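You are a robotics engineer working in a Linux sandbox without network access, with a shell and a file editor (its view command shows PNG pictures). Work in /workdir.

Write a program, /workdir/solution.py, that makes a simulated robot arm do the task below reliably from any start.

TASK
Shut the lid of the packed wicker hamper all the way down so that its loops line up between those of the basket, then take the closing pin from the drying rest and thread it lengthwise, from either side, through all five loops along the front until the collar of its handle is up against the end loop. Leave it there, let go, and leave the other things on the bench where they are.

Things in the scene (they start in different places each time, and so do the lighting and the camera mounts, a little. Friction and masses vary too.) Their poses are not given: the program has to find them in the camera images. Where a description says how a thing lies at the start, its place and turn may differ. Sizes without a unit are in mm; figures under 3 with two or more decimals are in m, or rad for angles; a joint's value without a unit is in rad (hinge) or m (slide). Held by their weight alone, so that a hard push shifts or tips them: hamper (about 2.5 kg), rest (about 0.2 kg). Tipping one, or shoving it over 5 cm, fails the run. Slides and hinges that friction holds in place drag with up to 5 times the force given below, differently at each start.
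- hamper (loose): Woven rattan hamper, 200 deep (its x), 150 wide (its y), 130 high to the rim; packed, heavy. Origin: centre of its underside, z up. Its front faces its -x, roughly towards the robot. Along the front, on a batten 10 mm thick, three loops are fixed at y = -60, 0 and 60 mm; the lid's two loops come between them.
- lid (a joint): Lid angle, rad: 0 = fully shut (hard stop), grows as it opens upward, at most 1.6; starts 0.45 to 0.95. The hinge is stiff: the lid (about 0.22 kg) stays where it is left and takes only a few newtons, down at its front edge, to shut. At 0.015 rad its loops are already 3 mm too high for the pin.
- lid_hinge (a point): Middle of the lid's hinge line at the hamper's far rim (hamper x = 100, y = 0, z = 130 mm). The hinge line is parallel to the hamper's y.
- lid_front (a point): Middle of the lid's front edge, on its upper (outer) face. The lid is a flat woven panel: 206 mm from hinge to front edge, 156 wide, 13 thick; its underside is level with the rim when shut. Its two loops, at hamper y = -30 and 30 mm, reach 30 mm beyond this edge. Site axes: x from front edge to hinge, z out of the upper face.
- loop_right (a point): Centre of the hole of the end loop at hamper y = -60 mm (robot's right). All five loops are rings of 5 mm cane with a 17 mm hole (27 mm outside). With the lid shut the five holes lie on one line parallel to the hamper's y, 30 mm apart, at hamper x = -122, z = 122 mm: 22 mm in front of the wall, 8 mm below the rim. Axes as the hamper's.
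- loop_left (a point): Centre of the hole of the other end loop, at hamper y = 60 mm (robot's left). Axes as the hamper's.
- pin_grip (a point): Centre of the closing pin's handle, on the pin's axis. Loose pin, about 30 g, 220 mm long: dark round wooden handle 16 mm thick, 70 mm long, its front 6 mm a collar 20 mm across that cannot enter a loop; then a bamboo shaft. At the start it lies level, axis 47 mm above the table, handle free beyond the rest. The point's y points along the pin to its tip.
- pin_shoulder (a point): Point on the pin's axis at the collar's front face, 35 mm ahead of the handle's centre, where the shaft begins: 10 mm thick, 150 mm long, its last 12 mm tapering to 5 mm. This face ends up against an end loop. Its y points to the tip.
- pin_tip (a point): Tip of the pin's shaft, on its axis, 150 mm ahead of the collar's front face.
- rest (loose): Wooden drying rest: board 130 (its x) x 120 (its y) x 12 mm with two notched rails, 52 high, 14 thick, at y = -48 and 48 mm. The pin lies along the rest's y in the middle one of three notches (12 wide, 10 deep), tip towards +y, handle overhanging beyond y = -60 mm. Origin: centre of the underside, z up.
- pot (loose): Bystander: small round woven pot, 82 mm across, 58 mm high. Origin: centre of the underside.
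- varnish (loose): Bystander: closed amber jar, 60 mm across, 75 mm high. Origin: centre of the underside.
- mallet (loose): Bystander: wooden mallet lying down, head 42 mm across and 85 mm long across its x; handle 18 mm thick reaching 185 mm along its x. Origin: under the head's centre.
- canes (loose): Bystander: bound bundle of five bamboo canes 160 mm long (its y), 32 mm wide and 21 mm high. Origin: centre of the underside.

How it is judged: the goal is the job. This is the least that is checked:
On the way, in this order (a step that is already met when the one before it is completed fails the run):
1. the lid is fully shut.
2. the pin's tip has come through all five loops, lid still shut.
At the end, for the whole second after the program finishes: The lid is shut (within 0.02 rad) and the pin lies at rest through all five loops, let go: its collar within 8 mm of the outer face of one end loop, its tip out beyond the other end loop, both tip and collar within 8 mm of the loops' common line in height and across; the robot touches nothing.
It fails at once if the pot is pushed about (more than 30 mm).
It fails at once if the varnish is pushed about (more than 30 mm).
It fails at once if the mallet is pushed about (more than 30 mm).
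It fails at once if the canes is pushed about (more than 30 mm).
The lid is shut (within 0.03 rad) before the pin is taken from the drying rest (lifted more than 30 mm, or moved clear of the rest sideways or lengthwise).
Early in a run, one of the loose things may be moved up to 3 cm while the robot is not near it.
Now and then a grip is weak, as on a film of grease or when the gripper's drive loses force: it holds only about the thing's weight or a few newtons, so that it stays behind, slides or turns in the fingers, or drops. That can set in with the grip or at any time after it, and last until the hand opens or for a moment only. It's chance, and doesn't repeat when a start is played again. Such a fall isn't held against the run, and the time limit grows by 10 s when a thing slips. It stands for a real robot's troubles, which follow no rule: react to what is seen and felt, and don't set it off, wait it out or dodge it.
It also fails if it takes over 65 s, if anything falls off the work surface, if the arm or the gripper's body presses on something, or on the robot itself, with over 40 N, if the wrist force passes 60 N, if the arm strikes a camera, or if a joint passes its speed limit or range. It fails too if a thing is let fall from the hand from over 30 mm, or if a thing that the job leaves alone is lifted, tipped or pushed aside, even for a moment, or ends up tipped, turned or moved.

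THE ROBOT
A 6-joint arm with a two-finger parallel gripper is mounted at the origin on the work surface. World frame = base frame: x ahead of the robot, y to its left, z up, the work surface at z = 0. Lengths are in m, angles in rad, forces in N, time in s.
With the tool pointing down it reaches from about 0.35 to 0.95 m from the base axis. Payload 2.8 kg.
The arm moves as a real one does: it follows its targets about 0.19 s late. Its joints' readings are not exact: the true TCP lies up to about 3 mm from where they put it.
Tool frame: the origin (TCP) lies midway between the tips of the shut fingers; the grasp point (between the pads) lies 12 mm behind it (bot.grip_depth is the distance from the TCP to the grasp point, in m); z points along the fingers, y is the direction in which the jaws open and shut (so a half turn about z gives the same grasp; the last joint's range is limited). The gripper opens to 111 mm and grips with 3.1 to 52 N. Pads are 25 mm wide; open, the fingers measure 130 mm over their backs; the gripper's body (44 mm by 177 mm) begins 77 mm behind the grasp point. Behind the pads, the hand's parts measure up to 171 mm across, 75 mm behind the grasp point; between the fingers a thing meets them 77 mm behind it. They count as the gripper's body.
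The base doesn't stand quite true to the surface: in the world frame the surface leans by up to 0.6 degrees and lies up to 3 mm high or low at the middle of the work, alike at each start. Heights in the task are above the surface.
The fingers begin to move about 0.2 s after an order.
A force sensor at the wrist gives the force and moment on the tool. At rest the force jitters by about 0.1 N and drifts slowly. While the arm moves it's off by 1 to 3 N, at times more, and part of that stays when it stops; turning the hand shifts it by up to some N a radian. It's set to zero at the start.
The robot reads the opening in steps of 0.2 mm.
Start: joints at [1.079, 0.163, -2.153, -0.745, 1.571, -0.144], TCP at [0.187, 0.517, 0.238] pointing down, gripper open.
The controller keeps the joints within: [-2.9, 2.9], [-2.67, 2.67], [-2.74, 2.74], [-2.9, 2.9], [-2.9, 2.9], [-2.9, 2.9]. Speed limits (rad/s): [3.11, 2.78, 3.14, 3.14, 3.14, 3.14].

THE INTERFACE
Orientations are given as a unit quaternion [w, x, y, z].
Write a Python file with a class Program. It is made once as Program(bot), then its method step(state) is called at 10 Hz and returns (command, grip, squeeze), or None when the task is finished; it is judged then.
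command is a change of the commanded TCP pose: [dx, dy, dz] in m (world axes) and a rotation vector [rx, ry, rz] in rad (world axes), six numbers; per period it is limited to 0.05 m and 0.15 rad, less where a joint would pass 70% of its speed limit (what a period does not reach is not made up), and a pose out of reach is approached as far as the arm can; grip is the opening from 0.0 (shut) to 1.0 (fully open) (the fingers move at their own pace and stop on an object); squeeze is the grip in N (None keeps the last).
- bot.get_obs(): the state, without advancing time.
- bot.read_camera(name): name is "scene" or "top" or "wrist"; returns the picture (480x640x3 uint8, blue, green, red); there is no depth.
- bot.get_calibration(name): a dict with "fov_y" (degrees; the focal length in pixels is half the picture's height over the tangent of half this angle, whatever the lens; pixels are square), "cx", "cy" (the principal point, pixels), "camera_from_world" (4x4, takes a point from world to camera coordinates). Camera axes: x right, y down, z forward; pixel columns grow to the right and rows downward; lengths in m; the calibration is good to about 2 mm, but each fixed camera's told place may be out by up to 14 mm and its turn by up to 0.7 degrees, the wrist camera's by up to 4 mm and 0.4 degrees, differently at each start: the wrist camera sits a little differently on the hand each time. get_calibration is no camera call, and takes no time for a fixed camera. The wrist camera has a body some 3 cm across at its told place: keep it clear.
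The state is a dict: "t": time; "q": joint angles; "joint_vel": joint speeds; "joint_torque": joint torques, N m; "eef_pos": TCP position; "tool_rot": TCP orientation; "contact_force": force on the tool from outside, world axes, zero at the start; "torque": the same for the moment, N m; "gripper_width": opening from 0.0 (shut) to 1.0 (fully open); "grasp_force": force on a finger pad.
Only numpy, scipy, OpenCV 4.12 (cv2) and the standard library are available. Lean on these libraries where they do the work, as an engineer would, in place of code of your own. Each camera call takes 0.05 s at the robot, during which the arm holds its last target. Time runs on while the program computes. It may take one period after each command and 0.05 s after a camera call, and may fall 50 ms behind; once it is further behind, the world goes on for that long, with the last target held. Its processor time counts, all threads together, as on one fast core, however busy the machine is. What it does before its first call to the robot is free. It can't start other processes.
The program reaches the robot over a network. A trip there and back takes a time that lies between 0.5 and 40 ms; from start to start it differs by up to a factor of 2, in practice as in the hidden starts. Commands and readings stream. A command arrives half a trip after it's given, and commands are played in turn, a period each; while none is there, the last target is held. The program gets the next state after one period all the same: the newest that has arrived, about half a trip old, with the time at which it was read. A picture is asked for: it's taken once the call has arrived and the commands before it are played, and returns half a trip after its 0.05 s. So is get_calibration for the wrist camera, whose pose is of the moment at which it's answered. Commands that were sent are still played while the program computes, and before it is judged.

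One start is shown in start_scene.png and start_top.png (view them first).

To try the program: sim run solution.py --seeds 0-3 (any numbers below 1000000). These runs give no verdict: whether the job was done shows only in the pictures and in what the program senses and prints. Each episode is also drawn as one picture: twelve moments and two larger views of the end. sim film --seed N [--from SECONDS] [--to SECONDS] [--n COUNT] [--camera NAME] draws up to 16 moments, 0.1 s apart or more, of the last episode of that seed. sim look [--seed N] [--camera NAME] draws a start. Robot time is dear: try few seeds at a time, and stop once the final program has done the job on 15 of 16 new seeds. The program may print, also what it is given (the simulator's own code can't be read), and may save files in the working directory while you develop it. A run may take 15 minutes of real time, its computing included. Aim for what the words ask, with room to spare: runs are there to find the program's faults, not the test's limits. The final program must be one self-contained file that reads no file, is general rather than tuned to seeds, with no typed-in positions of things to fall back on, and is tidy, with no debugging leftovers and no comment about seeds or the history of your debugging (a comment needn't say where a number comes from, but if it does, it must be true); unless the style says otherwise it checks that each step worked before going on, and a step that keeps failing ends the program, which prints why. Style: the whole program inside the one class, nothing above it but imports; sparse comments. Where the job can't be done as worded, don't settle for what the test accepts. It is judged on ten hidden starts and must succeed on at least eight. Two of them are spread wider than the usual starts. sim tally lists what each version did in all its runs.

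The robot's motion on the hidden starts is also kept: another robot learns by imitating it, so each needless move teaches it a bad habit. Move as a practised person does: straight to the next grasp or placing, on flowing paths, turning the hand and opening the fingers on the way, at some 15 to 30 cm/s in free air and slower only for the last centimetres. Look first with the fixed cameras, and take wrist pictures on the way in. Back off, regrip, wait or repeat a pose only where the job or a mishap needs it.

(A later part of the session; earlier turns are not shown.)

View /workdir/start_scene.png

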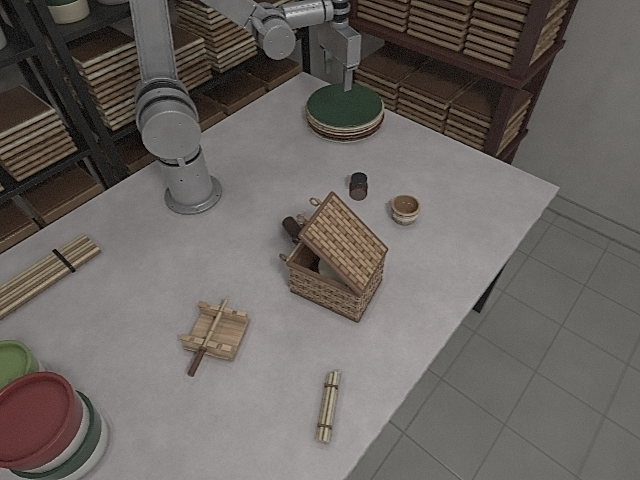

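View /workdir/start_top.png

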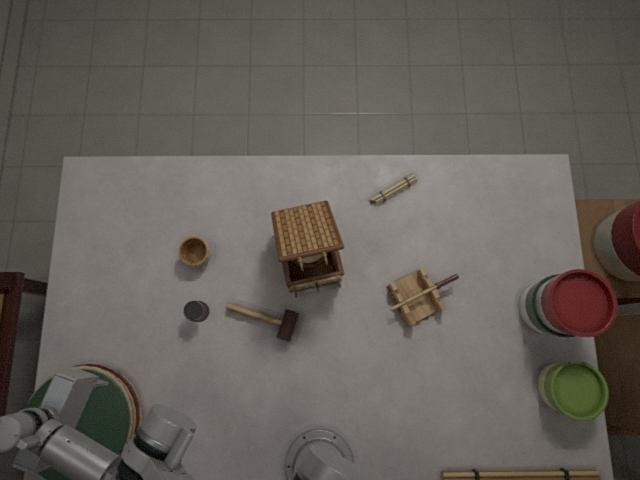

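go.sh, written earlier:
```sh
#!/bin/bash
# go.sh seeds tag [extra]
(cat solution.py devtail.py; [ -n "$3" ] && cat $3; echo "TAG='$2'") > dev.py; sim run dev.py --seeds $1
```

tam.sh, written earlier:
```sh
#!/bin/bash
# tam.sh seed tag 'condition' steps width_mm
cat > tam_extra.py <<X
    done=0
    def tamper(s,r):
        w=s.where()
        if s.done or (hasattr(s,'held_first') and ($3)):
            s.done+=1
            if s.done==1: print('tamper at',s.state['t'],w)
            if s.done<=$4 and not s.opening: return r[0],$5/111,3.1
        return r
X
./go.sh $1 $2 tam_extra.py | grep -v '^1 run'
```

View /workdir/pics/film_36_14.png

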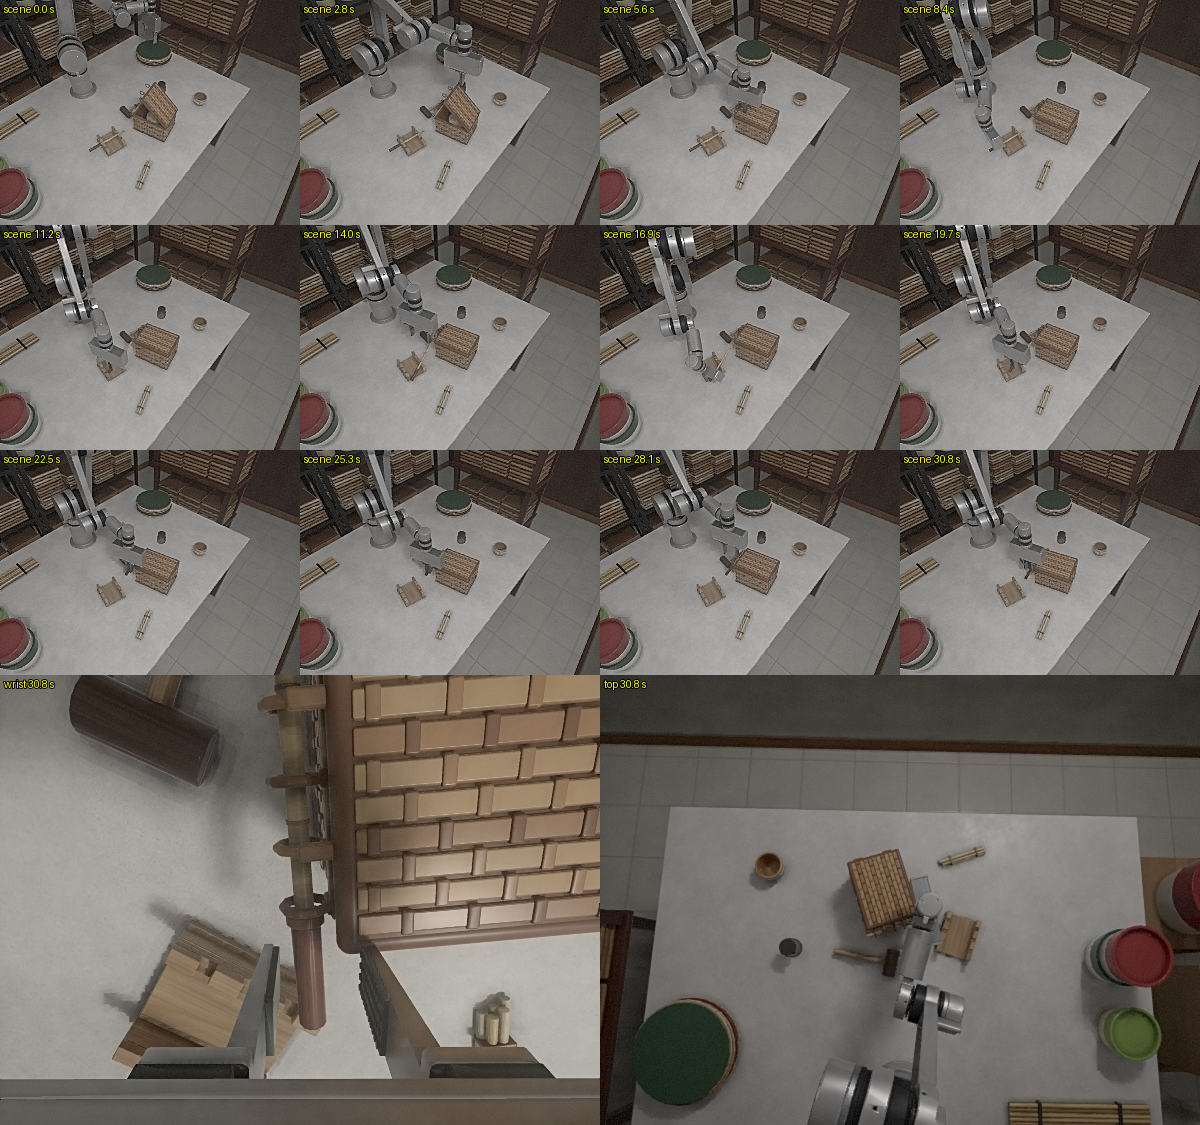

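```bash
cd /workdir && cat -n solution.py | sed -n 1,400p
```

```bash
cd /workdir && cat -n solution.py | sed -n 400,800p
```

```bash
cd /workdir && cat go.sh tam.sh devtail.py ed.py show.py; ls; sim tally
```

```text
     1	import itertools
     2	from collections import deque
     3	
     4	import cv2
     5	import numpy as np
     6	from scipy.ndimage import maximum_filter1d
     7	from scipy.optimize import brentq, least_squares
     8	from scipy.spatial.transform import Rotation, Slerp
     9	
    10	
    11	class Program:
    12	    """Shuts the hamper's lid, then threads the closing pin through its five loops.
    13	
    14	    Poses are 4x4 matrices. The hand's frame has its origin at the TCP, x towards the
    15	    wrist camera's side and z back up the fingers, so that a held pin lies along its x.
    16	    Hamper parameters: x, y, z, yaw, lid angle, lean about its own x.
    17	    Pin parameters: x, y, z of the handle's centre, yaw, pitch (positive: tip down).
    18	    """
    19	
    20	    class Failure(Exception):
    21	        """The job cannot go on."""
    22	
    23	    class Slip(Exception):
    24	        """The pin is no longer held well enough."""
    25	
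    26	    PERIOD = 0.1
    27	    SPEED = 0.28
    28	    ACCELERATION = 0.9
    29	    WEIGHTS = np.repeat([1, 0.22], 3)  # a radian of turn counts as 0.22 m of travel
    30	    MIN_SPAN = 0.19  # shoulder to wrist, with the elbow just short of its limit
    31	    STROKE = 0.111
    32	    SQUEEZE = 25.0
    33	    FLIP = np.diag([1.0, -1.0, -1.0, 1.0])
    34	    TIP = 0.185
    35	    NODES = (0.0802, 0.135)
    36	    # Hamper y of the handle's centre with the tip at the first loop, and with the collar against it.
    37	    ENTRY, HOME = -0.2475, -0.0975
    38	    # Edges of the left fingertip when wide open, each running with the finger on its right in the picture.
    39	    FINGER_EDGES = (((0.0123, 0.0645, 0.037), (0.0123, 0.0626, 0)),
    40	                    ((0.0123, 0.0626, 0), (0.0123, 0.0585, 0)),
    41	                    ((0.011, 0.0563, 0), (-0.012, 0.0563, 0)),
    42	                    ((-0.012, 0.0563, 0), (-0.012, 0.0563, 0.04)))
    43	    IN_HAND_SIGMA = (0.006, 0.001, 0.003, 0.005, 0.05)
    44	    WOOD_EDGE, COLLAR_EDGE, NODE_BAND, DARK_EDGE = range(4)
    45	
    46	    def __init__(self, bot):
    47	        self.bot = bot
    48	        self.state = self.command = None
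    49	        self.velocity = np.zeros(6)
    50	        self.trim = np.zeros(3)
    51	        self.opening, self.squeeze = self.STROKE, self.SQUEEZE
    52	        self.last_look = -1.0
    53	        self.trail = deque(maxlen=8)
    54	        self.job = self.run()
    55	
    56	    def step(self, state):
    57	        self.state = state
    58	        if self.command is None:
    59	            self.command = self.sent = self.hand_pose(state)
    60	        try:
    61	            self.command = next(self.job)
    62	        except StopIteration:
    63	            return None
    64	        except self.Failure as reason:
    65	            print(f"Stopped at {state['t']:.1f} s: {reason}")
    66	            return None
    67	        target = self.frame(self.trim) @ self.command
    68	        self.reconcile()
    69	        change, self.sent = self.difference(self.sent, target), target
    70	        return change, self.opening / self.STROKE, self.squeeze
    71	
    72	    def reconcile(self):
    73	        """Makes up for motion that the controller cut short, once the arm is off the recent path."""
    74	        self.trail.append(self.sent)
    75	        hand = self.hand_pose(self.state)
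    76	        gaps = np.array([self.difference(pose, hand) for pose in self.trail])
    77	        distances = np.linalg.norm(gaps * self.WEIGHTS, axis=1)
    78	        stride = np.linalg.norm(np.diff(gaps, axis=0) * self.WEIGHTS, axis=1).max(initial=0)
    79	        if len(gaps) == self.trail.maxlen and distances.min() > 0.008 + stride:
    80	            gap = gaps[distances.argmin()]
    81	            self.sent = self.moved(gap * min(1, 0.02 / distances.min()), self.sent)
    82	            self.trail.clear()
    83	
    84	    # ----------------------------------------------------------------- the job
    85	
    86	    def run(self):
    87	        self.survey()
    88	        yield from self.shut_lid()
    89	        for _ in range(5):
    90	            try:
    91	                yield from self.pick_pin()
    92	                if not self.in_loops(self.pin):
    93	                    yield from self.carry_pin()
    94	                yield from self.thread_pin()
    95	                if (yield from self.let_go()):
    96	                    print(f"Done at {self.state['t']:.1f} s")
    97	                    return
    98	            except self.Slip as reason:
    99	                print(f"At {self.state['t']:.1f} s {reason}; taking it again")
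   100	                yield from self.recover_pin()
   101	        raise self.Failure("the pin could not be threaded in five tries")
   102	
   103	    def survey(self):
   104	        top, scene = self.fixed_view("top"), self.fixed_view("scene")
   105	        self.lens = self.bot.get_calibration("wrist")
   106	        self.mount = self.lens["camera_from_world"] @ self.command
   107	        self.calibrate_wrist(self.bot.read_camera("wrist"))
   108	        self.hamper = self.find_hamper(top, scene)
   109	        self.pin, score = self.find_pin(top, 0.047, (0.6, 0), (0.7, 1.2), np.radians(np.arange(0, 360, 5)))
   110	        if score < 0.9:
   111	            raise self.Failure("the pin is not to be seen on its rest")
   112	        self.pin_slack = (0.004, 0.005)
   113	        self.bench = top
   114	
   115	    def shut_lid(self):
   116	        def over_lid():
   117	            pose = self.on_lid(self.hamper[4] + 0.15, 0.06)
   118	            pose[2, 3] = 0.175 + 0.235 * np.sin(self.hamper[4])
   119	            return pose
   120	
   121	        self.opening, self.lid_seen = 0.0, False
   122	        yield from self.reach(over_lid, blend=0.05, watch=self.watch_hamper)
   123	        yield from self.swing_lid()
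   124	        for extra in (7, 11, 15):
   125	            yield from self.press_lid(extra)
   126	            self.hamper[4] = 0
   127	            if not self.measure_hamper():
   128	                yield from self.reach(self.raised(0.06), 0.15)
   129	                yield from self.halt()
   130	                if not self.measure_hamper():
   131	                    raise self.Failure("the wrist camera has lost the hamper")
   132	            if self.hamper[4] < 0.012:
   133	                self.hamper[4] = 0
   134	                self.lid_picture = self.lid_from_aside(0)
   135	                return
   136	            print(f"The lid is still open by {self.hamper[4]:.3f} rad")
   137	            if np.linalg.norm((self.on_lid(0) - self.command)[:3, 3]) > 0.015:
   138	                yield from self.reach(self.raised(0.04), 0.15, 0.01)
   139	                yield from self.swing_lid()
   140	        raise self.Failure("the lid does not shut")
   141	
   142	    def swing_lid(self):
   143	        """Follows the lid's arc with the shut fingertips, watching the hamper until they touch it."""
   144	        def start():
   145	            return self.on_lid(self.hamper[4] + 0.25)
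   146	
   147	        yield from self.reach(start, 0.2, 0.015, self.watch_hamper)
   148	        if not self.lid_seen:
   149	            yield from self.halt()
   150	            self.watch_hamper()
   151	            if not self.lid_seen:
   152	                raise self.Failure("the wrist camera does not find the hamper")
   153	        angle, rate = self.hamper[4] + 0.25, 0.4
   154	        lag = self.difference(start(), self.command)
   155	        while angle > 0.013 and self.state["contact_force"][2] < 22:
   156	            if angle > self.hamper[4] + 0.04:
   157	                before = self.hamper
   158	                self.watch_hamper(0.12)
   159	                lag = self.difference(self.on_lid(angle), self.command)
   160	                if np.linalg.norm((self.hamper - before)[:2]) > 0.008:
   161	                    # The sideways part of the correction must be over before the fingers land.
   162	                    angle, rate = max(angle, self.hamper[4] + 0.2), 0.0
   163	                    lag = self.difference(self.on_lid(angle), self.command)
   164	            rate = min(rate + 0.1, 0.65, 0.08 + 3.5 * (angle - 0.012))
   165	            angle = max(angle - rate * self.PERIOD, 0.012)
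   166	            lag *= 0.5
   167	            yield self.moved(self.difference(self.command, self.on_lid(angle)) + lag)
   168	
   169	    def press_lid(self, extra):
   170	        """Creeps down until the force exceeds the hinge's drag by `extra` newtons."""
   171	        limit = np.clip(self.state["contact_force"][2], 3, 14) + extra
   172	        for _ in range(25):
   173	            if self.state["contact_force"][2] > limit:
   174	                break
   175	            yield self.raised(-0.001)
   176	        self.velocity[:] = 0
   177	        yield self.raised(self.hand_pose(self.state)[2, 3] - 0.0012 - self.command[2, 3])
   178	
   179	    def pick_pin(self):
   180	        match = 0.0
   181	
   182	        def watch():
   183	            nonlocal match
   184	            near = np.linalg.norm(self.hand_pose(self.state)[:2, 3] - lookout()[:2, 3]) < 0.09
   185	            if (near or match) and self.due(0.25):
   186	                pin, quality = self.track_pin(self.look(for_pin=True), match > 0.6)
   187	                if quality > 0.55:
   188	                    self.pin, match = pin, quality
   189	                    self.hand_roll = self.choose_roll()
   190	
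   191	        def lookout():
   192	            pose = self.grasp_pose(0.105)
   193	            pose[:3, 3] += 0.045 * pose[:3, 0]
   194	            return pose
   195	
   196	        self.trim[:] = 0
   197	        self.hand_roll = self.choose_roll()
   198	        if self.command[2, 3] < 0.165:
   199	            yield from self.reach(self.raised(0.19 - self.command[2, 3]), blend=0.03)
   200	        self.opening = 0.028 if self.in_loops(self.pin) else 0.038
   201	        yield from self.reach(lookout, blend=0.035, watch=watch)
   202	        yield from self.reach(lambda: self.grasp_pose(0.03), 0.18, 0.02, watch)
   203	        if not match:
   204	            yield from self.halt()
   205	            watch()
   206	            if not match:
   207	                raise self.Slip("the pin was not where it had been seen")
   208	            yield from self.reach(lambda: self.grasp_pose(0.03), 0.18, 0.005)
   209	        yield from self.lower(self.grasp_pose, 0.05 if self.on_bench() else 0.08)
   210	        yield from self.grip()
   211	
   212	    def grip(self):
   213	        """Shuts the fingers on the handle and measures how the pin lies in them."""
   214	        self.velocity[:] = 0
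   215	        self.opening, self.squeeze = 0.0, self.SQUEEZE
   216	        for _ in range(10):
   217	            width = self.width()
   218	            yield self.command
   219	            if self.width() < 0.022 and width - self.width() < 0.001:
   220	                break
   221	        self.picked_at = self.command
   222	        view = self.in_hand(self.look(for_pin=True))
   223	        expected = np.linalg.inv(self.hand_pose(self.state)) @ self.pin_frames(self.pin)[0]
   224	        expected = self.pin_parameters(expected) * (1, 0, 1, 0, 1)
   225	        sigma = (0.004, 0.002, 0.002, 0.01, min(self.pin_slack[1], 0.02))
   226	        self.held, quality = self.fit_pin(view, expected, sigma, (8, 4, 3), 0.008)
   227	        if quality < 0.5 or not 0.012 < self.width() < 0.022:
   228	            raise self.Slip("the fingers missed the pin")
   229	        self.held_first = self.held
   230	        self.seen_first, _ = self.fit_pin(view, self.held, self.IN_HAND_SIGMA, (3, 2))
   231	
   232	    def carry_pin(self):
   233	        def watch(tolerance=0.12):
   234	            if self.width() < 0.012 or self.due(0.3):
   235	                self.check_grip(tolerance)
   236	
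   237	        yield from self.reach(self.raised(max(0.065, 0.11 - self.pin[2])), 0.14, 0.025, lambda: watch(0.05))
   238	        # Draw back first if turning the pin could swing its tip into the hamper.
   239	        overlap = self.to_hamper(self.command[:3, 3])[1] - self.ENTRY + 0.03
   240	        if overlap > 0:
   241	            back = self.frame(-overlap * self.hamper_frames(self.hamper)[0, :3, 1]) @ self.command
   242	            yield from self.reach(back, blend=0.02, watch=watch)
   243	        scores = cv2.matchTemplate(self.lid_from_aside(20), self.lid_picture, cv2.TM_CCOEFF_NORMED)
   244	        shift = 0.002 * (np.array(cv2.minMaxLoc(scores)[3]) - 20)
   245	        if np.linalg.norm(shift) > 0.003 and scores.max() > scores[20, 20] + 0.05:
   246	            print("The hamper has moved; measuring it again")
   247	            self.hamper[:2] += shift
   248	            yield from self.remeasure_hamper(watch)
   249	        yield from self.reach(lambda: self.on_line(self.ENTRY - 0.025), blend=0.004, watch=watch)
   250	
   251	    def thread_pin(self):
   252	        for attempt in range(4):
   253	            blocked = yield from self.push_pin()
   254	            self.check_grip()
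   255	            depth = self.depth()
   256	            if depth > self.HOME - 0.003:
   257	                return
   258	            print(f"The pin {'was stopped' if blocked else 'slid back'} {1000 * (self.HOME - depth):.0f} mm short")
   259	            if depth > self.HOME - 0.025 and self.held[0] < -0.003:
   260	                yield from self.release()
   261	                self.pin_slack = (0.004, 0.02)
   262	                self.pin = self.pin_parameters(self.on_axis(depth, -0.003))
   263	                self.hand_roll = self.choose_roll()
   264	                yield from self.reach(self.grasp_pose, 0.06)
   265	                yield from self.grip()
   266	            elif blocked and attempt == 0 and depth > self.ENTRY + 0.015:
   267	                yield from self.reach(self.on_line(depth - 0.012), 0.06)
   268	            elif blocked:
   269	                yield from self.reach(self.on_line(self.ENTRY - 0.025), 0.1)
   270	                yield from self.remeasure_hamper(lambda: self.due(0.3) and self.check_grip())
   271	                yield from self.reach(lambda: self.on_line(self.ENTRY - 0.025))
   272	        raise self.Failure("the pin does not pass through the loops")
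   273	
   274	    def push_pin(self):
   275	        """Slides the pin along the loops' line up to its collar; returns whether something stopped it."""
   276	        axis = self.hamper_frames(self.hamper)[0, :3, 1]
   277	        depth = self.depth(self.command)
   278	        forces, speed, lingered = [], 0.0, 0
   279	        while lingered < 2:
   280	            # The first samples give the sensor's zero.
   281	            forces.append(-self.state["contact_force"] @ axis)
   282	            if len(forces) > 3 and forces[-1] - np.median(forces[:5]) > 6:
   283	                self.velocity[:] = 0
   284	                yield self.on_line(self.depth() - 0.001)
   285	                yield self.command
   286	                return True
   287	            if self.width() < 0.012 or (depth < self.HOME - 0.02 and self.due(0.25 if depth < self.ENTRY else 0.45)):
   288	                fingers = depth - self.held[0]
   289	                self.check_grip()
   290	                depth = fingers + self.held[0]
   291	            shaft = self.apply(self.pin_frames(self.held_pin())[0], (0.1, 0, 0))
   292	            stray = self.on_axis(depth)[:3, 3] - shaft
   293	            stray -= axis * (stray @ axis)
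   294	            if len(forces) > 2:
   295	                self.trim = np.clip(self.trim + 0.15 * np.clip(stray, -0.002, 0.002), -0.002, 0.002)
   296	            # Fingers that have slid towards the collar stop short of the lid's corner.
   297	            end = self.HOME + min(0, self.held[0] + 0.002)
   298	            speed = min(speed + 0.025, 0.045 if depth < self.ENTRY + 0.015 else 0.08, 0.015 + 3 * abs(end - depth))
   299	            depth = min(depth + speed * self.PERIOD, end)
   300	            lingered += depth == end
   301	            self.velocity[:3] = speed * axis
   302	            yield self.limited(self.on_line(depth))
   303	        self.velocity[:] = 0
   304	        return False
   305	
   306	    def let_go(self):
   307	        """Releases the pin, withdraws, and returns whether the pin is seen home in the loops."""
   308	        self.pin = self.pin_parameters(self.on_axis(self.depth(), -0.003))
   309	        yield from self.release()
   310	        yield from self.reach(self.command @ self.frame((0, 0, 0.07)), 0.2)
   311	        yield from self.halt(2)
   312	        self.pin_slack = (0.004, 0.02)
   313	        self.pin, quality = self.fit_pin(self.look(for_pin=True), self.pin, (0.004, 0.004, 0.002, 0.02, 0.01),
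   314	                                         (8, 4, 3), 0.03)
   315	        if quality < 0.4 or not self.in_loops(self.pin):
   316	            raise self.Slip("the pin did not stay in the loops")
   317	        return self.to_hamper(self.pin[:3])[1] > self.HOME - 0.005
   318	
   319	    def release(self):
   320	        self.opening = 0.027
   321	        for _ in range(6):
   322	            yield self.command
   323	            if self.width() > 0.02:
   324	                break
   325	
   326	    # ----------------------------------------------------------------- mishaps
   327	
   328	    def check_grip(self, tolerance=0.12):
   329	        """Updates the pin's pose in the hand, and raises Slip if it will not do for threading."""
   330	        view = self.in_hand(self.look(for_pin=True))
   331	        if self.width() < 0.012:
   332	            raise self.Slip("the pin left the fingers")
   333	        threading = self.in_loops(self.held_pin())
   334	        start = self.seen_first + self.held - self.held_first
   335	        seen, quality = self.fit_pin(view, start, self.IN_HAND_SIGMA, (5, 3, 2), 0.02 if threading else 0.004)
   336	        if quality < (0.55 if threading else 0.72):
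   337	            starts = [start + (0, 0, 0, 0, turn) for turn in (0, -0.2, 0.2, 0.45, 0.7, 1, 1.3)]
   338	            seen, quality = self.best([(seen, quality + 0.1)] + [
   339	                self.fit_pin(view, p, self.IN_HAND_SIGMA, (10, 5, 3), 0.03) for p in starts])
   340	        if quality < (0.45 if threading else 0.6):
   341	            raise self.Slip("the pin is not to be seen in the fingers")
   342	        change = seen - self.seen_first
   343	        slipped = abs(change[4]) > tolerance or not -0.022 < seen[0] < 0.025
   344	        if threading and not slipped:
   345	            # The loops guide the pin now: only its slide in the fingers matters.
   346	            self.held = np.r_[self.held_first[0] + change[0], self.held[1:]]
   347	        else:
   348	            drift = max(abs(change[0]), abs(change[2] - self.TIP * change[4]))
   349	            self.held = self.held_first + change * np.clip(drift / 0.002 - 1, 0, 1)
   350	        self.pin = self.held_pin()
   351	        if slipped:
   352	            raise self.Slip("the pin slipped in the fingers")
   353	
   354	    def recover_pin(self):
   355	        yield from self.halt(2)
   356	        if not self.opening:
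   357	            yield from self.set_down()
   358	            yield from self.release()
   359	        self.pin_slack = (0.02, 0.15)
   360	        last = self.pin
   361	        u = np.array([np.cos(last[3]), np.sin(last[3]), 0])
   362	        yaw = self.hamper[3] + np.pi / 2
   363	        lookout = self.frame(np.r_[(last[:3] + 0.08 * u)[:2], 0.25], yaw)
   364	        yield from self.reach(self.command @ self.frame((0, 0, max(0.17 - self.command[2, 3], 0.07))), blend=0.04)
   365	        self.opening = self.STROKE
   366	        yield from self.reach(lookout)
   367	        for _ in range(3):
   368	            yield from self.halt()
   369	            self.pin, quality = self.search_pin(self.look(for_pin=True), last[:3] + 0.04 * u, 0.5, last)
   370	            if quality > 0.6:
   371	                return
   372	            for name in ("top", "scene"):
   373	                pin, score = self.find_pin(self.fixed_view(name), 0.02, (0.6, 0), (0.7, 1.2),
   374	                                           np.radians(np.arange(0, 360, 5)))
   375	                if score > 1.2:
   376	                    last, u = pin, np.array([np.cos(pin[3]), np.sin(pin[3]), 0])
   377	                    yield from self.reach(self.frame(np.r_[(pin[:3] + 0.08 * u)[:2], 0.25], yaw))
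   378	                    break
   379	        raise self.Failure("the pin is lost")
   380	
   381	    def set_down(self):
   382	        """Puts a badly held pin back where it was lifted from, or else lays it on a clear patch."""
   383	        if self.width() < 0.012:
   384	            return
   385	        if np.linalg.norm((self.hand_pose(self.state) - self.picked_at)[:2, 3]) < 0.015:
   386	            yield from self.lower(self.picked_at, 0.1)
   387	            return
   388	        yaw = self.hamper[3] + np.pi / 2
   389	        spot = self.clear_patch(yaw)
   390	        droop = np.clip(self.held[4] + 0.3, 0.4, 1.4)
   391	        # The handle swings down about the tip, so that a drooping pin is turned level by the bench.
   392	        path = [self.frame(spot, yaw) @ self.frame(self.TIP * np.array([1 - np.cos(a), 0, np.sin(a)]))
   393	                for a in np.linspace(droop, 0, 6)]
   394	        overlap = max(self.depth(self.command) - self.ENTRY + 0.02, 0)
   395	        clear = self.frame(-overlap * self.hamper_frames(self.hamper)[0, :3, 1]) @ self.command
   396	        height = 0.08 + self.TIP * np.sin(droop)
   397	        for pose, speed, blend in ((clear, 0.1, 0.005),
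   398	                                   (self.frame((0, 0, max(height - clear[2, 3], 0))) @ clear, 0.2, 0.03),
   399	                                   (self.frame(np.r_[path[0][:2, 3], height], yaw), 0.2, 0.03),
   400	                                   *((pose, 0.12, 0.015) for pose in path)):
```

```text
   400	                                   *((pose, 0.12, 0.015) for pose in path)):
   401	            for command in self.reach(pose, speed, blend):
   402	                if self.width() < 0.012:
   403	                    return
   404	                self.pin = self.held_pin()
   405	                yield command
   406	        self.squeeze = 6.0
   407	        yield from self.lower(path[-1], 0.05)
   408	        self.pin = np.r_[spot[:2], 0.01, yaw, 0]
   409	
   410	    def clear_patch(self, yaw):
   411	        """The nearest place for the handle where the whole pin and the hand have room."""
   412	        cell = 0.005
   413	        maps, A = self.plan(self.bench, cv2.merge([self.bench["wood"], self.bench["shade"]]), 0.02,
   414	                            (0.6, 0), (0.9, 1.4), cell)
   415	        dark = cv2.morphologyEx(maps[..., 1], cv2.MORPH_BLACKHAT, np.ones((21, 21), np.uint8))
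   416	        room = cell * cv2.distanceTransform(np.uint8((maps[..., 0] < 0.5) & (dark < 0.5)), cv2.DIST_L2, 3)
   417	        spots = self.corners(np.arange(0.34, 0.8, 0.02), np.arange(-0.46, 0.2, 0.02), [self.hamper[2] + 0.012])
   418	        along = np.outer(np.linspace(-0.04, 0.19, 9), (np.cos(yaw), np.sin(yaw)))
   419	        i, j = np.int32((spots[:, None, :2] + along - A[:2, 2]) / cell).T
   420	        cost = np.linalg.norm(spots - self.command[:3, 3], axis=1) - 20 * np.minimum(room[j, i].min(0), 0.06)
   421	        usable = (self.to_hamper(spots)[:, 1] < -0.22) & (np.linalg.norm(spots, axis=1) > 0.42)
   422	        return spots[np.argmin(cost + 10 * ~usable)]
   423	
   424	    def remeasure_hamper(self, watch):
   425	        """Carries the pin above the lid, where the wrist camera sees the loops, and back."""
   426	        clear = self.frame((0, 0, 0.06)) @ self.on_line(self.ENTRY - 0.035)
   427	        above = self.frame((0, 0, 0.06)) @ self.on_line(-0.03) @ self.frame((0, -0.04, 0))
   428	        self.trim[:] = 0
   429	        yield from self.reach(clear, blend=0.015, watch=watch)
   430	        yield from self.reach(above, watch=watch)
   431	        yield from self.halt()
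   432	        if not self.measure_hamper() or self.hamper[4] > 0.025:
   433	            raise self.Failure("the shut hamper is not to be seen any more")
   434	        self.hamper[4] = 0
   435	        self.lid_picture = self.lid_from_aside(0)
   436	        yield from self.reach(self.frame((0, 0, 0.05)) @ self.on_line(self.ENTRY - 0.035), 0.2, 0.015, watch)
   437	
   438	    # ------------------------------------------------------------------ motion
   439	
   440	    def reach(self, goal, speed=SPEED, blend=0.0, watch=None):
   441	        """Steers smoothly to a pose, or to a function's latest pose; hands over within `blend` of it."""
   442	        for _ in range(100):
   443	            if watch:
   444	                watch()
   445	            gap = self.difference(self.command, goal() if callable(goal) else goal) * self.WEIGHTS
   446	            distance = np.linalg.norm(gap)
   447	            if distance < max(blend, 0.0003):
   448	                return
   449	            braking = 0.7 * np.sqrt(distance + 1.5 * blend)
   450	            change = self.unit(gap) * min(speed, braking, distance / self.PERIOD) - self.velocity
   451	            self.velocity += self.unit(change) * min(np.linalg.norm(change), self.ACCELERATION * self.PERIOD)
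   452	            pose = self.moved(self.velocity * self.PERIOD / self.WEIGHTS)
   453	            pose[:2, 3] += self.unit(pose[:2, 3]) * max(self.MIN_SPAN - 0.01 - self.posture(pose)[0], 0)
   454	            yield pose
   455	        raise self.Failure("a move does not come to its end")
   456	
   457	    def lower(self, goal, speed):
   458	        """Like reach, but stops early on touching something below."""
   459	        unloaded = self.state["contact_force"][2]
   460	        for pose in self.reach(goal, speed):
   461	            if self.state["contact_force"][2] > unloaded + 8:
   462	                self.velocity[:] = 0
   463	                yield self.frame((0, 0, 0.001)) @ self.hand_pose(self.state)
   464	                return
   465	            yield pose
   466	
   467	    def halt(self, periods=4):
   468	        for _ in range(periods):
   469	            self.velocity *= 0.3
   470	            yield self.moved(self.velocity * self.PERIOD)
   471	
   472	    def moved(self, change, start=None):
   473	        start = self.command if start is None else start
   474	        pose = self.frame(start[:3, 3] + change[:3])
   475	        pose[:3, :3] = Rotation.from_rotvec(change[3:]).as_matrix() @ start[:3, :3]
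   476	        return pose
   477	
   478	    def limited(self, pose):
   479	        change = self.difference(self.command, pose)
   480	        return self.moved(change / max(1, np.linalg.norm(change[:3]) / 0.01, np.linalg.norm(change[3:]) / 0.04))
   481	
   482	    def raised(self, height):
   483	        return self.frame((0, 0, height)) @ self.command
   484	
   485	    def on_lid(self, angle, y=-0.02):
   486	        """The upright hand with its fingertips on the lid at this angle, well inside the front edge."""
   487	        lid = self.hamper_frames(np.r_[self.hamper[:4], angle, 0])[1]
   488	        tip = self.apply(lid, (-0.167, y, 0.013 + 0.007 * np.sin(angle)))
   489	        return self.frame(tip, self.hamper[3] + np.pi / 2)
   490	
   491	    def on_axis(self, depth, rise=0.0):
   492	        """The pin on the loops' line, its handle's centre at hamper y = depth."""
   493	        return self.hamper_frames(self.hamper)[0] @ self.frame((-0.122, depth, 0.122 + rise), np.pi / 2)
   494	
   495	    def on_line(self, depth):
   496	        """The hand that holds the pin there, rolled outwards if it would be too near the base upright."""
   497	        axis, hand_from_pin = self.on_axis(depth), np.linalg.inv(self.pin_frames(self.held)[0])
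   498	
   499	        def hand(roll):
   500	            return axis @ self.frame(roll=roll) @ hand_from_pin
   501	
   502	        def spare(roll):
   503	            return self.posture(hand(roll))[0] - self.MIN_SPAN
   504	
   505	        if spare(0.8) < 0:
   506	            raise self.Failure("the hamper is too near the base")
   507	        return hand(0 if spare(0) > 0 else brentq(spare, 0, 0.8, xtol=1e-4))
   508	
   509	    def grasp_pose(self, back=0.0, roll=None):
   510	        roll = self.hand_roll if roll is None else roll
   511	        pitch = np.clip(self.pin[4], -0.35, 0.35) * (abs(self.pin[4]) > 0.1)
   512	        pose = self.frame(self.apply(self.pin_frames(self.pin)[0], (-0.002, 0, 0)), self.pin[3], pitch, roll)
   513	        bite = 0.007 - 0.008 * abs(pitch) - 0.02 * abs(roll) if self.on_bench() else self.bot.grip_depth
   514	        return pose @ self.frame((0, 0, back - bite))
   515	
   516	    def choose_roll(self):
   517	        """The least roll about the pin that keeps the elbow and the last joint within their ranges."""
   518	        for size in np.arange(0, 0.21 if self.on_bench() else 0.71, 0.05):
   519	            for roll in (size, -size):
   520	                postures = np.array([self.posture(self.grasp_pose(back, roll)) for back in (0, 0.1)])
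   521	                if postures[:, 0].min() > self.MIN_SPAN - 0.01 and abs(postures[:, 1]).max() < 2.83:
   522	                    return roll
   523	        raise self.Failure("the pin lies where the arm cannot take it by its handle")
   524	
   525	    def posture(self, hand):
   526	        """The shoulder-to-wrist span and the last joint's angle for a hand pose."""
   527	        wrist = self.apply(hand, (0, 0, 0.2319))
   528	        base = np.arctan2(wrist[1], wrist[0]) - np.arcsin(0.0791 / max(np.hypot(*wrist[:2]), 0.08))
   529	        outwards = np.array([np.cos(base), np.sin(base), 0])
   530	        fifth_axis = self.unit(np.cross((-outwards[1], outwards[0], 0), hand[:3, 2]))
   531	        wrist -= 0.2192 * fifth_axis
   532	        return (np.hypot(max(wrist @ outwards, 0), wrist[2] - 0.2974),
   533	                np.arctan2(fifth_axis @ hand[:3, 1], fifth_axis @ hand[:3, 0]))
   534	
   535	    # ---------------------------------------------------------------- geometry
   536	
   537	    @staticmethod
   538	    def frame(pos=(0, 0, 0), yaw=0.0, pitch=0.0, roll=0.0):
   539	        T = np.eye(4)
   540	        T[:3, :3] = Rotation.from_euler("ZYX", (yaw, pitch, roll)).as_matrix()
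   541	        T[:3, 3] = pos
   542	        return T
   543	
   544	    @staticmethod
   545	    def apply(T, points):
   546	        return np.asarray(points) @ T[:3, :3].T + T[:3, 3]
   547	
   548	    @staticmethod
   549	    def difference(a, b):
   550	        return np.r_[b[:3, 3] - a[:3, 3], Rotation.from_matrix(b[:3, :3] @ a[:3, :3].T).as_rotvec()]
   551	
   552	    @staticmethod
   553	    def unit(v):
   554	        return v / np.maximum(np.linalg.norm(v, axis=-1, keepdims=True), 1e-12)
   555	
   556	    @staticmethod
   557	    def corners(xs, ys, zs):
   558	        return np.array(list(itertools.product(xs, ys, zs)))
   559	
   560	    @staticmethod
   561	    def pin_parameters(T):
   562	        return np.r_[T[:3, 3], np.arctan2(T[1, 0], T[0, 0]), -np.arcsin(np.clip(T[2, 0], -1, 1))]
   563	
   564	    def pin_frames(self, p):
   565	        return self.frame(p[:3], p[3], p[4])[None]
   566	
   567	    def hamper_frames(self, p):
   568	        body = self.frame(p[:3], p[3], 0, p[5])
   569	        return np.array([body, body @ self.frame((0.1, 0, 0.13), 0, p[4])])
   570	
   571	    def hand_pose(self, state):
   572	        T = self.frame(state["eef_pos"])
   573	        T[:3, :3] = Rotation.from_quat(state["tool_rot"], scalar_first=True).as_matrix()
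   574	        return T @ self.FLIP
   575	
   576	    def to_hamper(self, points):
   577	        return self.apply(np.linalg.inv(self.hamper_frames(self.hamper)[0]), points)
   578	
   579	    def depth(self, hand=None):
   580	        hand = self.hand_pose(self.state) if hand is None else hand
   581	        return self.to_hamper(self.apply(hand, self.held[:3]))[1]
   582	
   583	    def held_pin(self):
   584	        return self.pin_parameters(self.hand_pose(self.state) @ self.pin_frames(self.held)[0])
   585	
   586	    def on_bench(self):
   587	        return self.pin[2] - self.hamper[2] < 0.026
   588	
   589	    def in_loops(self, pin):
   590	        handle, tip = self.to_hamper(self.apply(self.pin_frames(pin)[0], [(0, 0, 0), (self.TIP, 0, 0)]))
   591	        if not handle[1] < -0.06 < tip[1]:
   592	            return False
   593	        crossing = handle + (tip - handle) * (-0.06 - handle[1]) / (tip[1] - handle[1])
   594	        return np.linalg.norm(crossing - (-0.122, -0.06, 0.122)) < 0.009
   595	
   596	    def width(self):
   597	        return self.state["gripper_width"] * self.STROKE
   598	
   599	    # ---------------------------------------------------------------- pictures
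   600	
   601	    def due(self, interval):
   602	        return self.state["t"] - self.last_look > interval
   603	
   604	    def fixed_view(self, name):
   605	        calibration = self.bot.get_calibration(name)
   606	        return self.make_view(self.bot.read_camera(name), calibration, calibration["camera_from_world"])
   607	
   608	    def look(self, for_pin=False):
   609	        """A wrist picture with the gripper masked out, and the loops too if it is for the pin."""
   610	        before = self.bot.get_obs()
   611	        view = self.make_view(self.bot.read_camera("wrist"), self.lens, self.mount)
   612	        self.state = self.bot.get_obs()
   613	        self.last_look = self.state["t"]
   614	        for side in (-1, 1):
   615	            for x, ys, zs in ((0.014, (-0.001, 0.012), (-0.002, 0.075)), (0.008, (0, 0.04), (0.067, 0.09))):
   616	                self.hide(view, self.corners((-x, x), side * (self.width() / 2 + np.array(ys)), zs))
   617	        view["hidden"][int(self.project(view, np.array([0.017, 0, 0.089]))[1]):] = 1
   618	        # The picture is from the start of the call's 0.05 s.
   619	        share = np.clip(1 - 0.05 / max(self.state["t"] - before["t"], 0.05), 0, 1)
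   620	        a, b = self.hand_pose(before), self.hand_pose(self.state)
   621	        hand = a + share * (b - a)
   622	        hand[:3, :3] = Slerp((0, 1), Rotation.from_matrix([a[:3, :3], b[:3, :3]]))(share).as_matrix()
   623	        view = {**self.seen_from(view, hand), "hand": hand}
   624	        for y in np.linspace(-0.06, 0.06, 5) if for_pin else ():
   625	            loop = self.corners((-0.136, -0.108), (y - 0.004, y + 0.004), (0.12, 0.139))
   626	            self.hide(view, self.apply(self.hamper_frames(self.hamper)[0], loop))
   627	        return view
   628	
   629	    def seen_from(self, view, pose):
   630	        return {**view, "P": view["P"] @ np.linalg.inv(pose), "eye": self.apply(pose, view["eye"])}
   631	
   632	    def in_hand(self, view):
   633	        return self.seen_from(view, np.linalg.inv(view["hand"]))
   634	
   635	    def hide(self, view, corners):
   636	        if (corners @ view["P"][2, :3] + view["P"][2, 3]).min() > 0.02:
   637	            cv2.fillConvexPoly(view["hidden"], cv2.convexHull(np.int32(self.project(view, corners))), 1)
   638	
   639	    @staticmethod
   640	    def make_view(picture, lens, camera_from_world):
   641	        f = 240 / np.tan(np.radians(lens["fov_y"]) / 2)
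   642	        K = np.array([[f, 0, lens["cx"]], [0, f, lens["cy"]], [0, 0, 1]])
   643	        bgr = cv2.GaussianBlur(picture.astype(np.float32), (0, 0), 0.8)
   644	        b, g, r = cv2.split(bgr)
   645	        total = b + g + r + 30
   646	        red, yellow = (r - g) / total, (g - b) / total
   647	        warmth = (red + yellow)[::8, ::8]
   648	        grey = warmth <= np.median(warmth)
   649	        red -= np.median(red[::8, ::8][grey])
   650	        yellow -= np.median(yellow[::8, ::8][grey])
   651	        return {"P": K @ camera_from_world[:3], "eye": np.linalg.inv(camera_from_world)[:3, 3],
   652	                "bgr": bgr, "red": red, "yellow": yellow, "shade": np.log(total),
   653	                "wood": np.clip((red + yellow - 0.02) / 0.04, 0, 1), "hidden": np.zeros(b.shape, np.uint8)}
   654	
   655	    @staticmethod
   656	    def project(view, points):
   657	        h = points @ view["P"][:, :3].T + view["P"][:, 3]
   658	        return h[..., :2] / np.maximum(h[..., 2:], 1e-3)
   659	
   660	    @staticmethod
   661	    def sample(image, pixels):
   662	        return cv2.remap(image, np.float32(pixels), None, cv2.INTER_LINEAR, None, cv2.BORDER_REPLICATE)
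   663	
   664	    @staticmethod
   665	    def visible(view, pixels):
   666	        u, v = np.moveaxis(np.clip(np.rint(pixels), 0, (639, 479)).astype(int), -1, 0)
   667	        return (u > 2) & (u < 637) & (v > 2) & (v < 477) & (view["hidden"][v, u] == 0)
   668	
   669	    @staticmethod
   670	    def plan(view, image, z, centre, size, cell):
   671	        """The picture laid onto the level plane at height z, and the map from its cells to the world."""
   672	        cells = np.rint(np.divide(size, cell))
   673	        A = np.array([[cell, 0, 0], [0, cell, 0], [0, 0, z], [0, 0, 1.0]])
   674	        A[:2, 2] = np.array(centre[:2]) - cell * cells / 2
   675	        flags = cv2.INTER_LINEAR | cv2.WARP_INVERSE_MAP
   676	        shape = (int(cells[0]), int(cells[1]))
   677	        return cv2.warpPerspective(image, view["P"] @ A, shape, None, flags, cv2.BORDER_REPLICATE), A[:3]
   678	
   679	    # ---------------------------------------------------------- finding things
   680	
   681	    def calibrate_wrist(self, picture):
   682	        """Corrects the wrist camera's told mount by where the open fingertips appear."""
   683	        view = self.make_view(picture, self.lens, self.mount)
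   684	        _, points, out, *_ = self.finger_outline(view, None)
   685	        shifts = self.corners(*[np.linspace(-0.006, 0.006, 17)] * 3)
   686	        inner, outer = (self.sample(view["shade"], self.project(view, shifts[:, None] + points + d * out))
   687	                        for d in (-0.0008, 0.0008))
   688	        start = shifts[np.clip(outer - inner, -0.15, 0.15).sum(1).argmax()]
   689	        shift, quality = self.fit(view, lambda p: self.frame(p)[None], self.finger_outline, start,
   690	                                  (0.003,) * 3, (4, 3))
   691	        if quality > 0.5:
   692	            self.mount = self.mount @ self.frame(shift)
   693	
   694	    def find_hamper(self, top, scene):
   695	        wood, A = self.plan(top, top["wood"], 0.13, (0.6, 0), (0.6, 1.0), 0.005)
   696	        x, y, _ = A @ np.r_[cv2.minMaxLoc(cv2.GaussianBlur(wood, (0, 0), 12))[3], 1]
   697	        sigma = (0.05, 0.05, 0.002, 0.3, 0.2, 0.002)
   698	        above, quality = self.best(self.fit_hamper(top, (x, y, 0, yaw, 0.7, 0), sigma, (16, 10, 5, 3))
   699	                                   for yaw in (-0.5, 0, 0.5))
   700	        if quality < 0.4:
   701	            raise self.Failure("the hamper is not to be seen")
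   702	        aside, _ = self.best(self.fit_hamper(scene, np.r_[above[:4], lid, 0], sigma, (24, 12, 6, 3))
   703	                             for lid in (0.45, 0.75, 1.05))
   704	        return np.r_[(above + aside)[:2] / 2, 0, (above + aside)[3] / 2, aside[4], 0]
   705	
   706	    def watch_hamper(self, interval=0.25):
   707	        """Updates the hamper on the way in; the lid's angle only once the whole lid is in view."""
   708	        if self.to_hamper(self.hand_pose(self.state)[:3, 3])[1] > 0.17 or not self.due(interval):
   709	            return
   710	        view = self.look()
   711	        whole = self.to_hamper(view["eye"])[1] < 0.17
   712	        sigma = (0.01, 0.01, 0.001, 0.1, 0.1 if whole else 0.002, 0.003)
   713	        start = self.slide_hamper(view, self.hamper)
   714	        changes = (-0.04, 0.04) if whole and not self.lid_seen else (0,)
   715	        hamper, quality = self.best(self.fit_hamper(view, start + (0, 0, 0, 0, change, 0), sigma, (20, 10, 5, 3))
   716	                                    for change in changes)
   717	        if quality > 0.6:
   718	            self.hamper = hamper
   719	            self.lid_seen |= whole
   720	
   721	    def measure_hamper(self):
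   722	        """Measures the nearly shut hamper from just above its loops; returns whether that worked."""
   723	        view = self.look()
   724	        for lid in (0, 0.15):
   725	            start = self.slide_hamper(view, np.r_[self.hamper[:4], lid, 0])
   726	            hamper, quality = self.fit_hamper(view, start, (0.01, 0.01, 0.004, 0.05, 0.04, 0.004), (16, 8, 4, 3, 2))
   727	            if quality > 0.55:
   728	                self.hamper = hamper
   729	                return True
   730	        return False
   731	
   732	    def slide_hamper(self, view, start):
   733	        """The hamper shifted over the bench to where its outline best parts wood from background."""
   734	        frames = self.hamper_frames(start)
   735	        part, points, out, *_ = self.hamper_outline(view, frames)
   736	        points = np.einsum("nij,nj->ni", frames[part, :3, :3], points) + frames[part, :3, 3]
   737	        out = np.einsum("nij,nj->ni", frames[part, :3, :3], out)
   738	        shifts = self.corners(*[np.linspace(-0.042, 0.042, 29)] * 2, [0])
   739	        inner, outer = (self.project(view, shifts[:, None] + points + d * out) for d in (-0.003, 0.005))
   740	        step = (self.sample(view["wood"], inner) - self.sample(view["wood"], outer)) * self.visible(view, outer)
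   741	        return start + np.r_[shifts[np.argmax(step.sum(1) - 40 * np.linalg.norm(shifts, axis=1))], 0, 0, 0]
   742	
   743	    def lid_from_aside(self, margin):
   744	        """The scene camera's picture of the shut lid's far part, as a plan with 2 mm cells."""
   745	        view = self.fixed_view("scene")
   746	        centre = self.apply(self.hamper_frames(self.hamper)[0], (0.05, -0.02, 0.143))
   747	        size = 0.16 + 0.004 * margin
   748	        return self.plan(view, view["wood"] + view["shade"], centre[2], centre, (size, size), 0.002)[0]
   749	
   750	    def track_pin(self, view, locked):
   751	        height, pitch = self.pin_slack
   752	        sigma = (0.005, 0.005, height, 0.05, pitch)
   753	        fit = self.fit_pin(view, self.pin, sigma, (10, 5, 3), 0.012)
   754	        if locked and fit[1] > 0.6:
   755	            return fit
   756	        yaws = self.pin[3] + np.radians(np.arange(-25, 26, 2.5))
   757	        pin, score = self.find_pin(view, self.pin[2], self.pin, (0.14, 0.14), yaws)
   758	        if score < 0.8:
   759	            return fit
   760	        return self.best([fit, self.fit_pin(view, np.r_[pin[:4], self.pin[4]], sigma, (12, 6, 3), 0.012)])
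   761	
   762	    def search_pin(self, view, centre, size, last):
   763	        """Looks for a pin that may lie on the bench, lean on something or hang in the loops."""
   764	        sigma = (0.01, 0.01, 0.02, 0.1, 0.15)
   765	        starts = [last]
   766	        for z in (0.01, 0.05, 0.11):
   767	            pin, score = self.find_pin(view, z, centre, (size, size), np.radians(np.arange(0, 360, 4)))
   768	            if score > 0.8:
   769	                starts += [np.r_[pin[:4], pitch] for pitch in (0, -0.3, 0.3)]
   770	        return self.best(self.fit_pin(view, p, sigma, (12, 6, 3, 2), 0.015) for p in starts)
   771	
   772	    def find_pin(self, view, z, centre, size, yaws):
   773	        """Searches a level plane for a dark reddish handle with a yellow shaft ahead of it."""
   774	        cell, margin = 0.002, 90
   775	        maps, A = self.plan(view, cv2.merge([view["shade"], view["red"], view["yellow"]]), z, centre,
   776	                            np.add(size, 2 * margin * cell), cell)
   777	        shade, red, yellow = cv2.split(cv2.GaussianBlur(maps, (0, 0), 1))
   778	        dark = cv2.morphologyEx(shade, cv2.MORPH_BLACKHAT, np.ones((13, 13), np.uint8))
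   779	        likely = (dark > 0.2) & (red > 0.02) & (red > yellow)
   780	        cells = np.argwhere(likely[margin:-margin:2, margin:-margin:2])[:, ::-1] * 2 + margin
   781	        places = np.c_[cells, np.ones(len(cells))] @ A.T
   782	        # The hamper's frame has the handle's colour.
   783	        view = {**view, "hidden": view["hidden"].copy()}
   784	        body, lid = self.hamper_frames(self.hamper)
   785	        self.hide(view, self.apply(body, self.corners((-0.11, 0.11), (-0.085, 0.085), (0, 0.13))))
   786	        self.hide(view, self.apply(lid, self.corners((-0.215, 0.01), (-0.088, 0.088), (0, 0.013))))
   787	        keep = self.visible(view, self.project(view, places))
   788	        cells, places = cells[keep], places[keep]
   789	        if not len(cells):
   790	            return None, 0.0
   791	        u = np.c_[np.cos(yaws), np.sin(yaws)]
   792	
   793	        def take(image, along, across):
   794	            grid = cells + (np.multiply.outer(along, u) + across * u[:, ::-1] * (-1, 1))[:, :, None] / cell
   795	            return self.sample(image, grid.reshape(-1, len(cells), 2)).reshape(grid.shape[:3])
   796	
   797	        handle, shaft = np.linspace(-0.027, 0.027, 4), np.linspace(0.05, 0.165, 6)
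   798	        tone = take(shade, handle, 0)
   799	        flanks = np.minimum(take(shade, handle, 0.015), take(shade, handle, -0.015)) - tone
   800	        ends = take(shade, np.array([-0.042, 0.044]), 0) - tone.mean(0)
```

```text
#!/bin/bash
# go.sh seeds tag [extra]
(cat solution.py devtail.py; [ -n "$3" ] && cat $3; echo "TAG='$2'") > dev.py; sim run dev.py --seeds $1
#!/bin/bash
# tam.sh seed tag 'condition' steps width_mm
cat > tam_extra.py <<X
    done=0
    def tamper(s,r):
        w=s.where()
        if s.done or (hasattr(s,'held_first') and ($3)):
            s.done+=1
            if s.done==1: print('tamper at',s.state['t'],w)
            if s.done<=$4 and not s.opening: return r[0],$5/111,3.1
        return r
X
./go.sh $1 $2 tam_extra.py | grep -v '^1 run'


import pickle,time,sys
np.set_printoptions(precision=4,suppress=True,linewidth=190)
Base=Program
class Spy:
    def __init__(s,b): s.b=b; s.grip_depth=b.grip_depth; s.pics=[]; s.o=None
    def get_obs(s):
        s.o=s.b.get_obs()
        if s.pics and s.pics[-1][3] is None: s.pics[-1][3]=s.o
        return s.o
    def get_calibration(s,n): return s.b.get_calibration(n)
    def read_camera(s,n):
        im=s.b.read_camera(n); s.pics.append([n,im,s.o,None,[],s.b.get_calibration(n) if n!='wrist' else None]); return im
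class Program(Base):
    def __init__(s,bot):
        Base.__init__(s,Spy(bot)); s.log=[]; s.ev=[]
    def where(s):
        g=s.job;n=[]
        while g is not None: n.append(g.gi_code.co_name); g=g.gi_yieldfrom
        return '/'.join(n[1:])
    def fit(s,view,fr,ol,start,sigma,radii):
        r=Base.fit(s,view,fr,ol,start,sigma,radii); s.bot.pics[-1][4].append((sys._getframe(2).f_code.co_name,ol.__name__,np.array(start),(r[0].copy(),r[1]))); return r
    def step(s,st):
        try: r=Base.step(s,st)
        except Exception:
            import traceback; traceback.print_exc(); r=None
        if r is not None: r=s.tamper(r)
        s.log.append((st,s.command.copy(),s.where(),s.trim.copy(),getattr(s,'held',None),s.hamper.copy() if hasattr(s,'hamper') else None))
        if r is None or np.linalg.norm(st["contact_force"])>38:
            n=f'{s.log[0][5][0]*1000:.0f}_{s.log[0][5][1]*1000:.0f}_{TAG}'
            pickle.dump((s.log,s.bot.pics,{k:getattr(s,k,None) for k in('lens','mount','hamper','pin','held','hand_roll')}),open(f'data/r_{n}.pk','wb'))
            print('file',n,'hamper',s.hamper,'pin in hamper',s.to_hamper(s.apply(s.pin_frames(s.pin)[0],[(.035,0,0),(.185,0,0)])).ravel()*1000,'roll',getattr(s,'hand_roll',0))
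        return r
    def tamper(s,r): return r
s=open('solution.py').read()
def rep(a,b):
    global s
    assert s.count(a)>=1,a
    s=s.replace(a,b)
def between(a,b,new):
    global s
    i=s.index(a);j=s.index(b,i);s=s[:i]+new+s[j:]
def save(): open('solution.py','w').write(s)
from off import *
import sys
log,pics,info=pickle.load(open(f'data/r_{sys.argv[1]}.pk','rb'))
t0,t1=(map(float,sys.argv[2:4])) if len(sys.argv)>3 else (0,99)
rows=[(st['t'],f"{w[:38]:38} {c[:3,3]*1000} {((st['eef_pos']-c[:3,3])*1000).round(1)} F{st['contact_force'].round(1)} w{st['gripper_width']*111:.1f} g{st['grasp_force']:.0f}") for st,c,w,tr,h,hm in log]
for k,p in enumerate(pics):
    for f in p[4]: rows.append((p[3]['t'] if p[3] and p[2] else 0,f"      #{k} {p[0]} {f[0]} {f[3][0]} q{f[3][1]:.2f}"))
for t,r in sorted(rows,key=lambda r:r[0]):
    if t0<=t<=t1 and (len(sys.argv)<5 or '#' in r): print(f'{t:.2f}',r)
a.png
b.png
data
dev.py
devtail.py
ed.py
ex.py
ex_tail.py
go.sh
grab.py
kin.py
looks.txt
off.py
old
p0.py
p1.py
pics
pv.py
show.py
solution.py
start_scene.png
start_top.png
stats.py
t1.py
t2.py
t3.py
t4.py
t5.py
t6.py
t7.py
t8.py
tam.sh
tam_extra.py
v.py
vis.py
x.py
versions 1-2: 10 runs
version 3, dev.py: 1 runs, on seeds 3; peak wrist force 20 N, highest fall 0 mm, largest shift of a thing to be left alone 0 mm
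version 4, dev.py: 6 runs, on seeds 0-2,4-6; peak wrist force 60 N, highest fall 2 mm, largest shift of a thing to be left alone 0 mm
version 5, dev.py: 3 runs, on seeds 0,5-6; peak wrist force 27 N, highest fall 0 mm, largest shift of a thing to be left alone 0 mm
version 6, dev.py: 8 runs, on seeds 7-14; peak wrist force 31 N, highest fall 19 mm, largest shift of a thing to be left alone 0 mm
version 7, dev.py: 4 runs, on seeds 12,108,123,129; peak wrist force 27 N, highest fall 0 mm, largest shift of a thing to be left alone 0 mm
version 8, dev.py: 1 runs, on seeds 9; peak wrist force 23 N, highest fall 0 mm, largest shift of a thing to be left alone 1 mm
version 9, dev.py: 1 runs, on seeds 10; peak wrist force 27 N, highest fall 33 mm, largest shift of a thing to be left alone 1 mm
version 10, dev.py: 1 runs, on seeds 13; peak wrist force 24 N, highest fall 86 mm, largest shift of a thing to be left alone 0 mm
version 11, dev.py: 1 runs, on seeds 14; peak wrist force 60 N, highest fall 43 mm, largest shift of a thing to be left alone 4 mm
version 12, dev.py: 1 runs, on seeds 11; peak wrist force 20 N, highest fall 14 mm, largest shift of a thing to be left alone 0 mm
version 13, dev.py: 1 runs, on seeds 8; peak wrist force 24 N, highest fall 0 mm, largest shift of a thing to be left alone 0 mm
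version 14, dev.py: 1 runs, on seeds 4; peak wrist force 23 N, highest fall 1 mm, largest shift of a thing to be left alone 0 mm
The program as it stands hasn't run.
```

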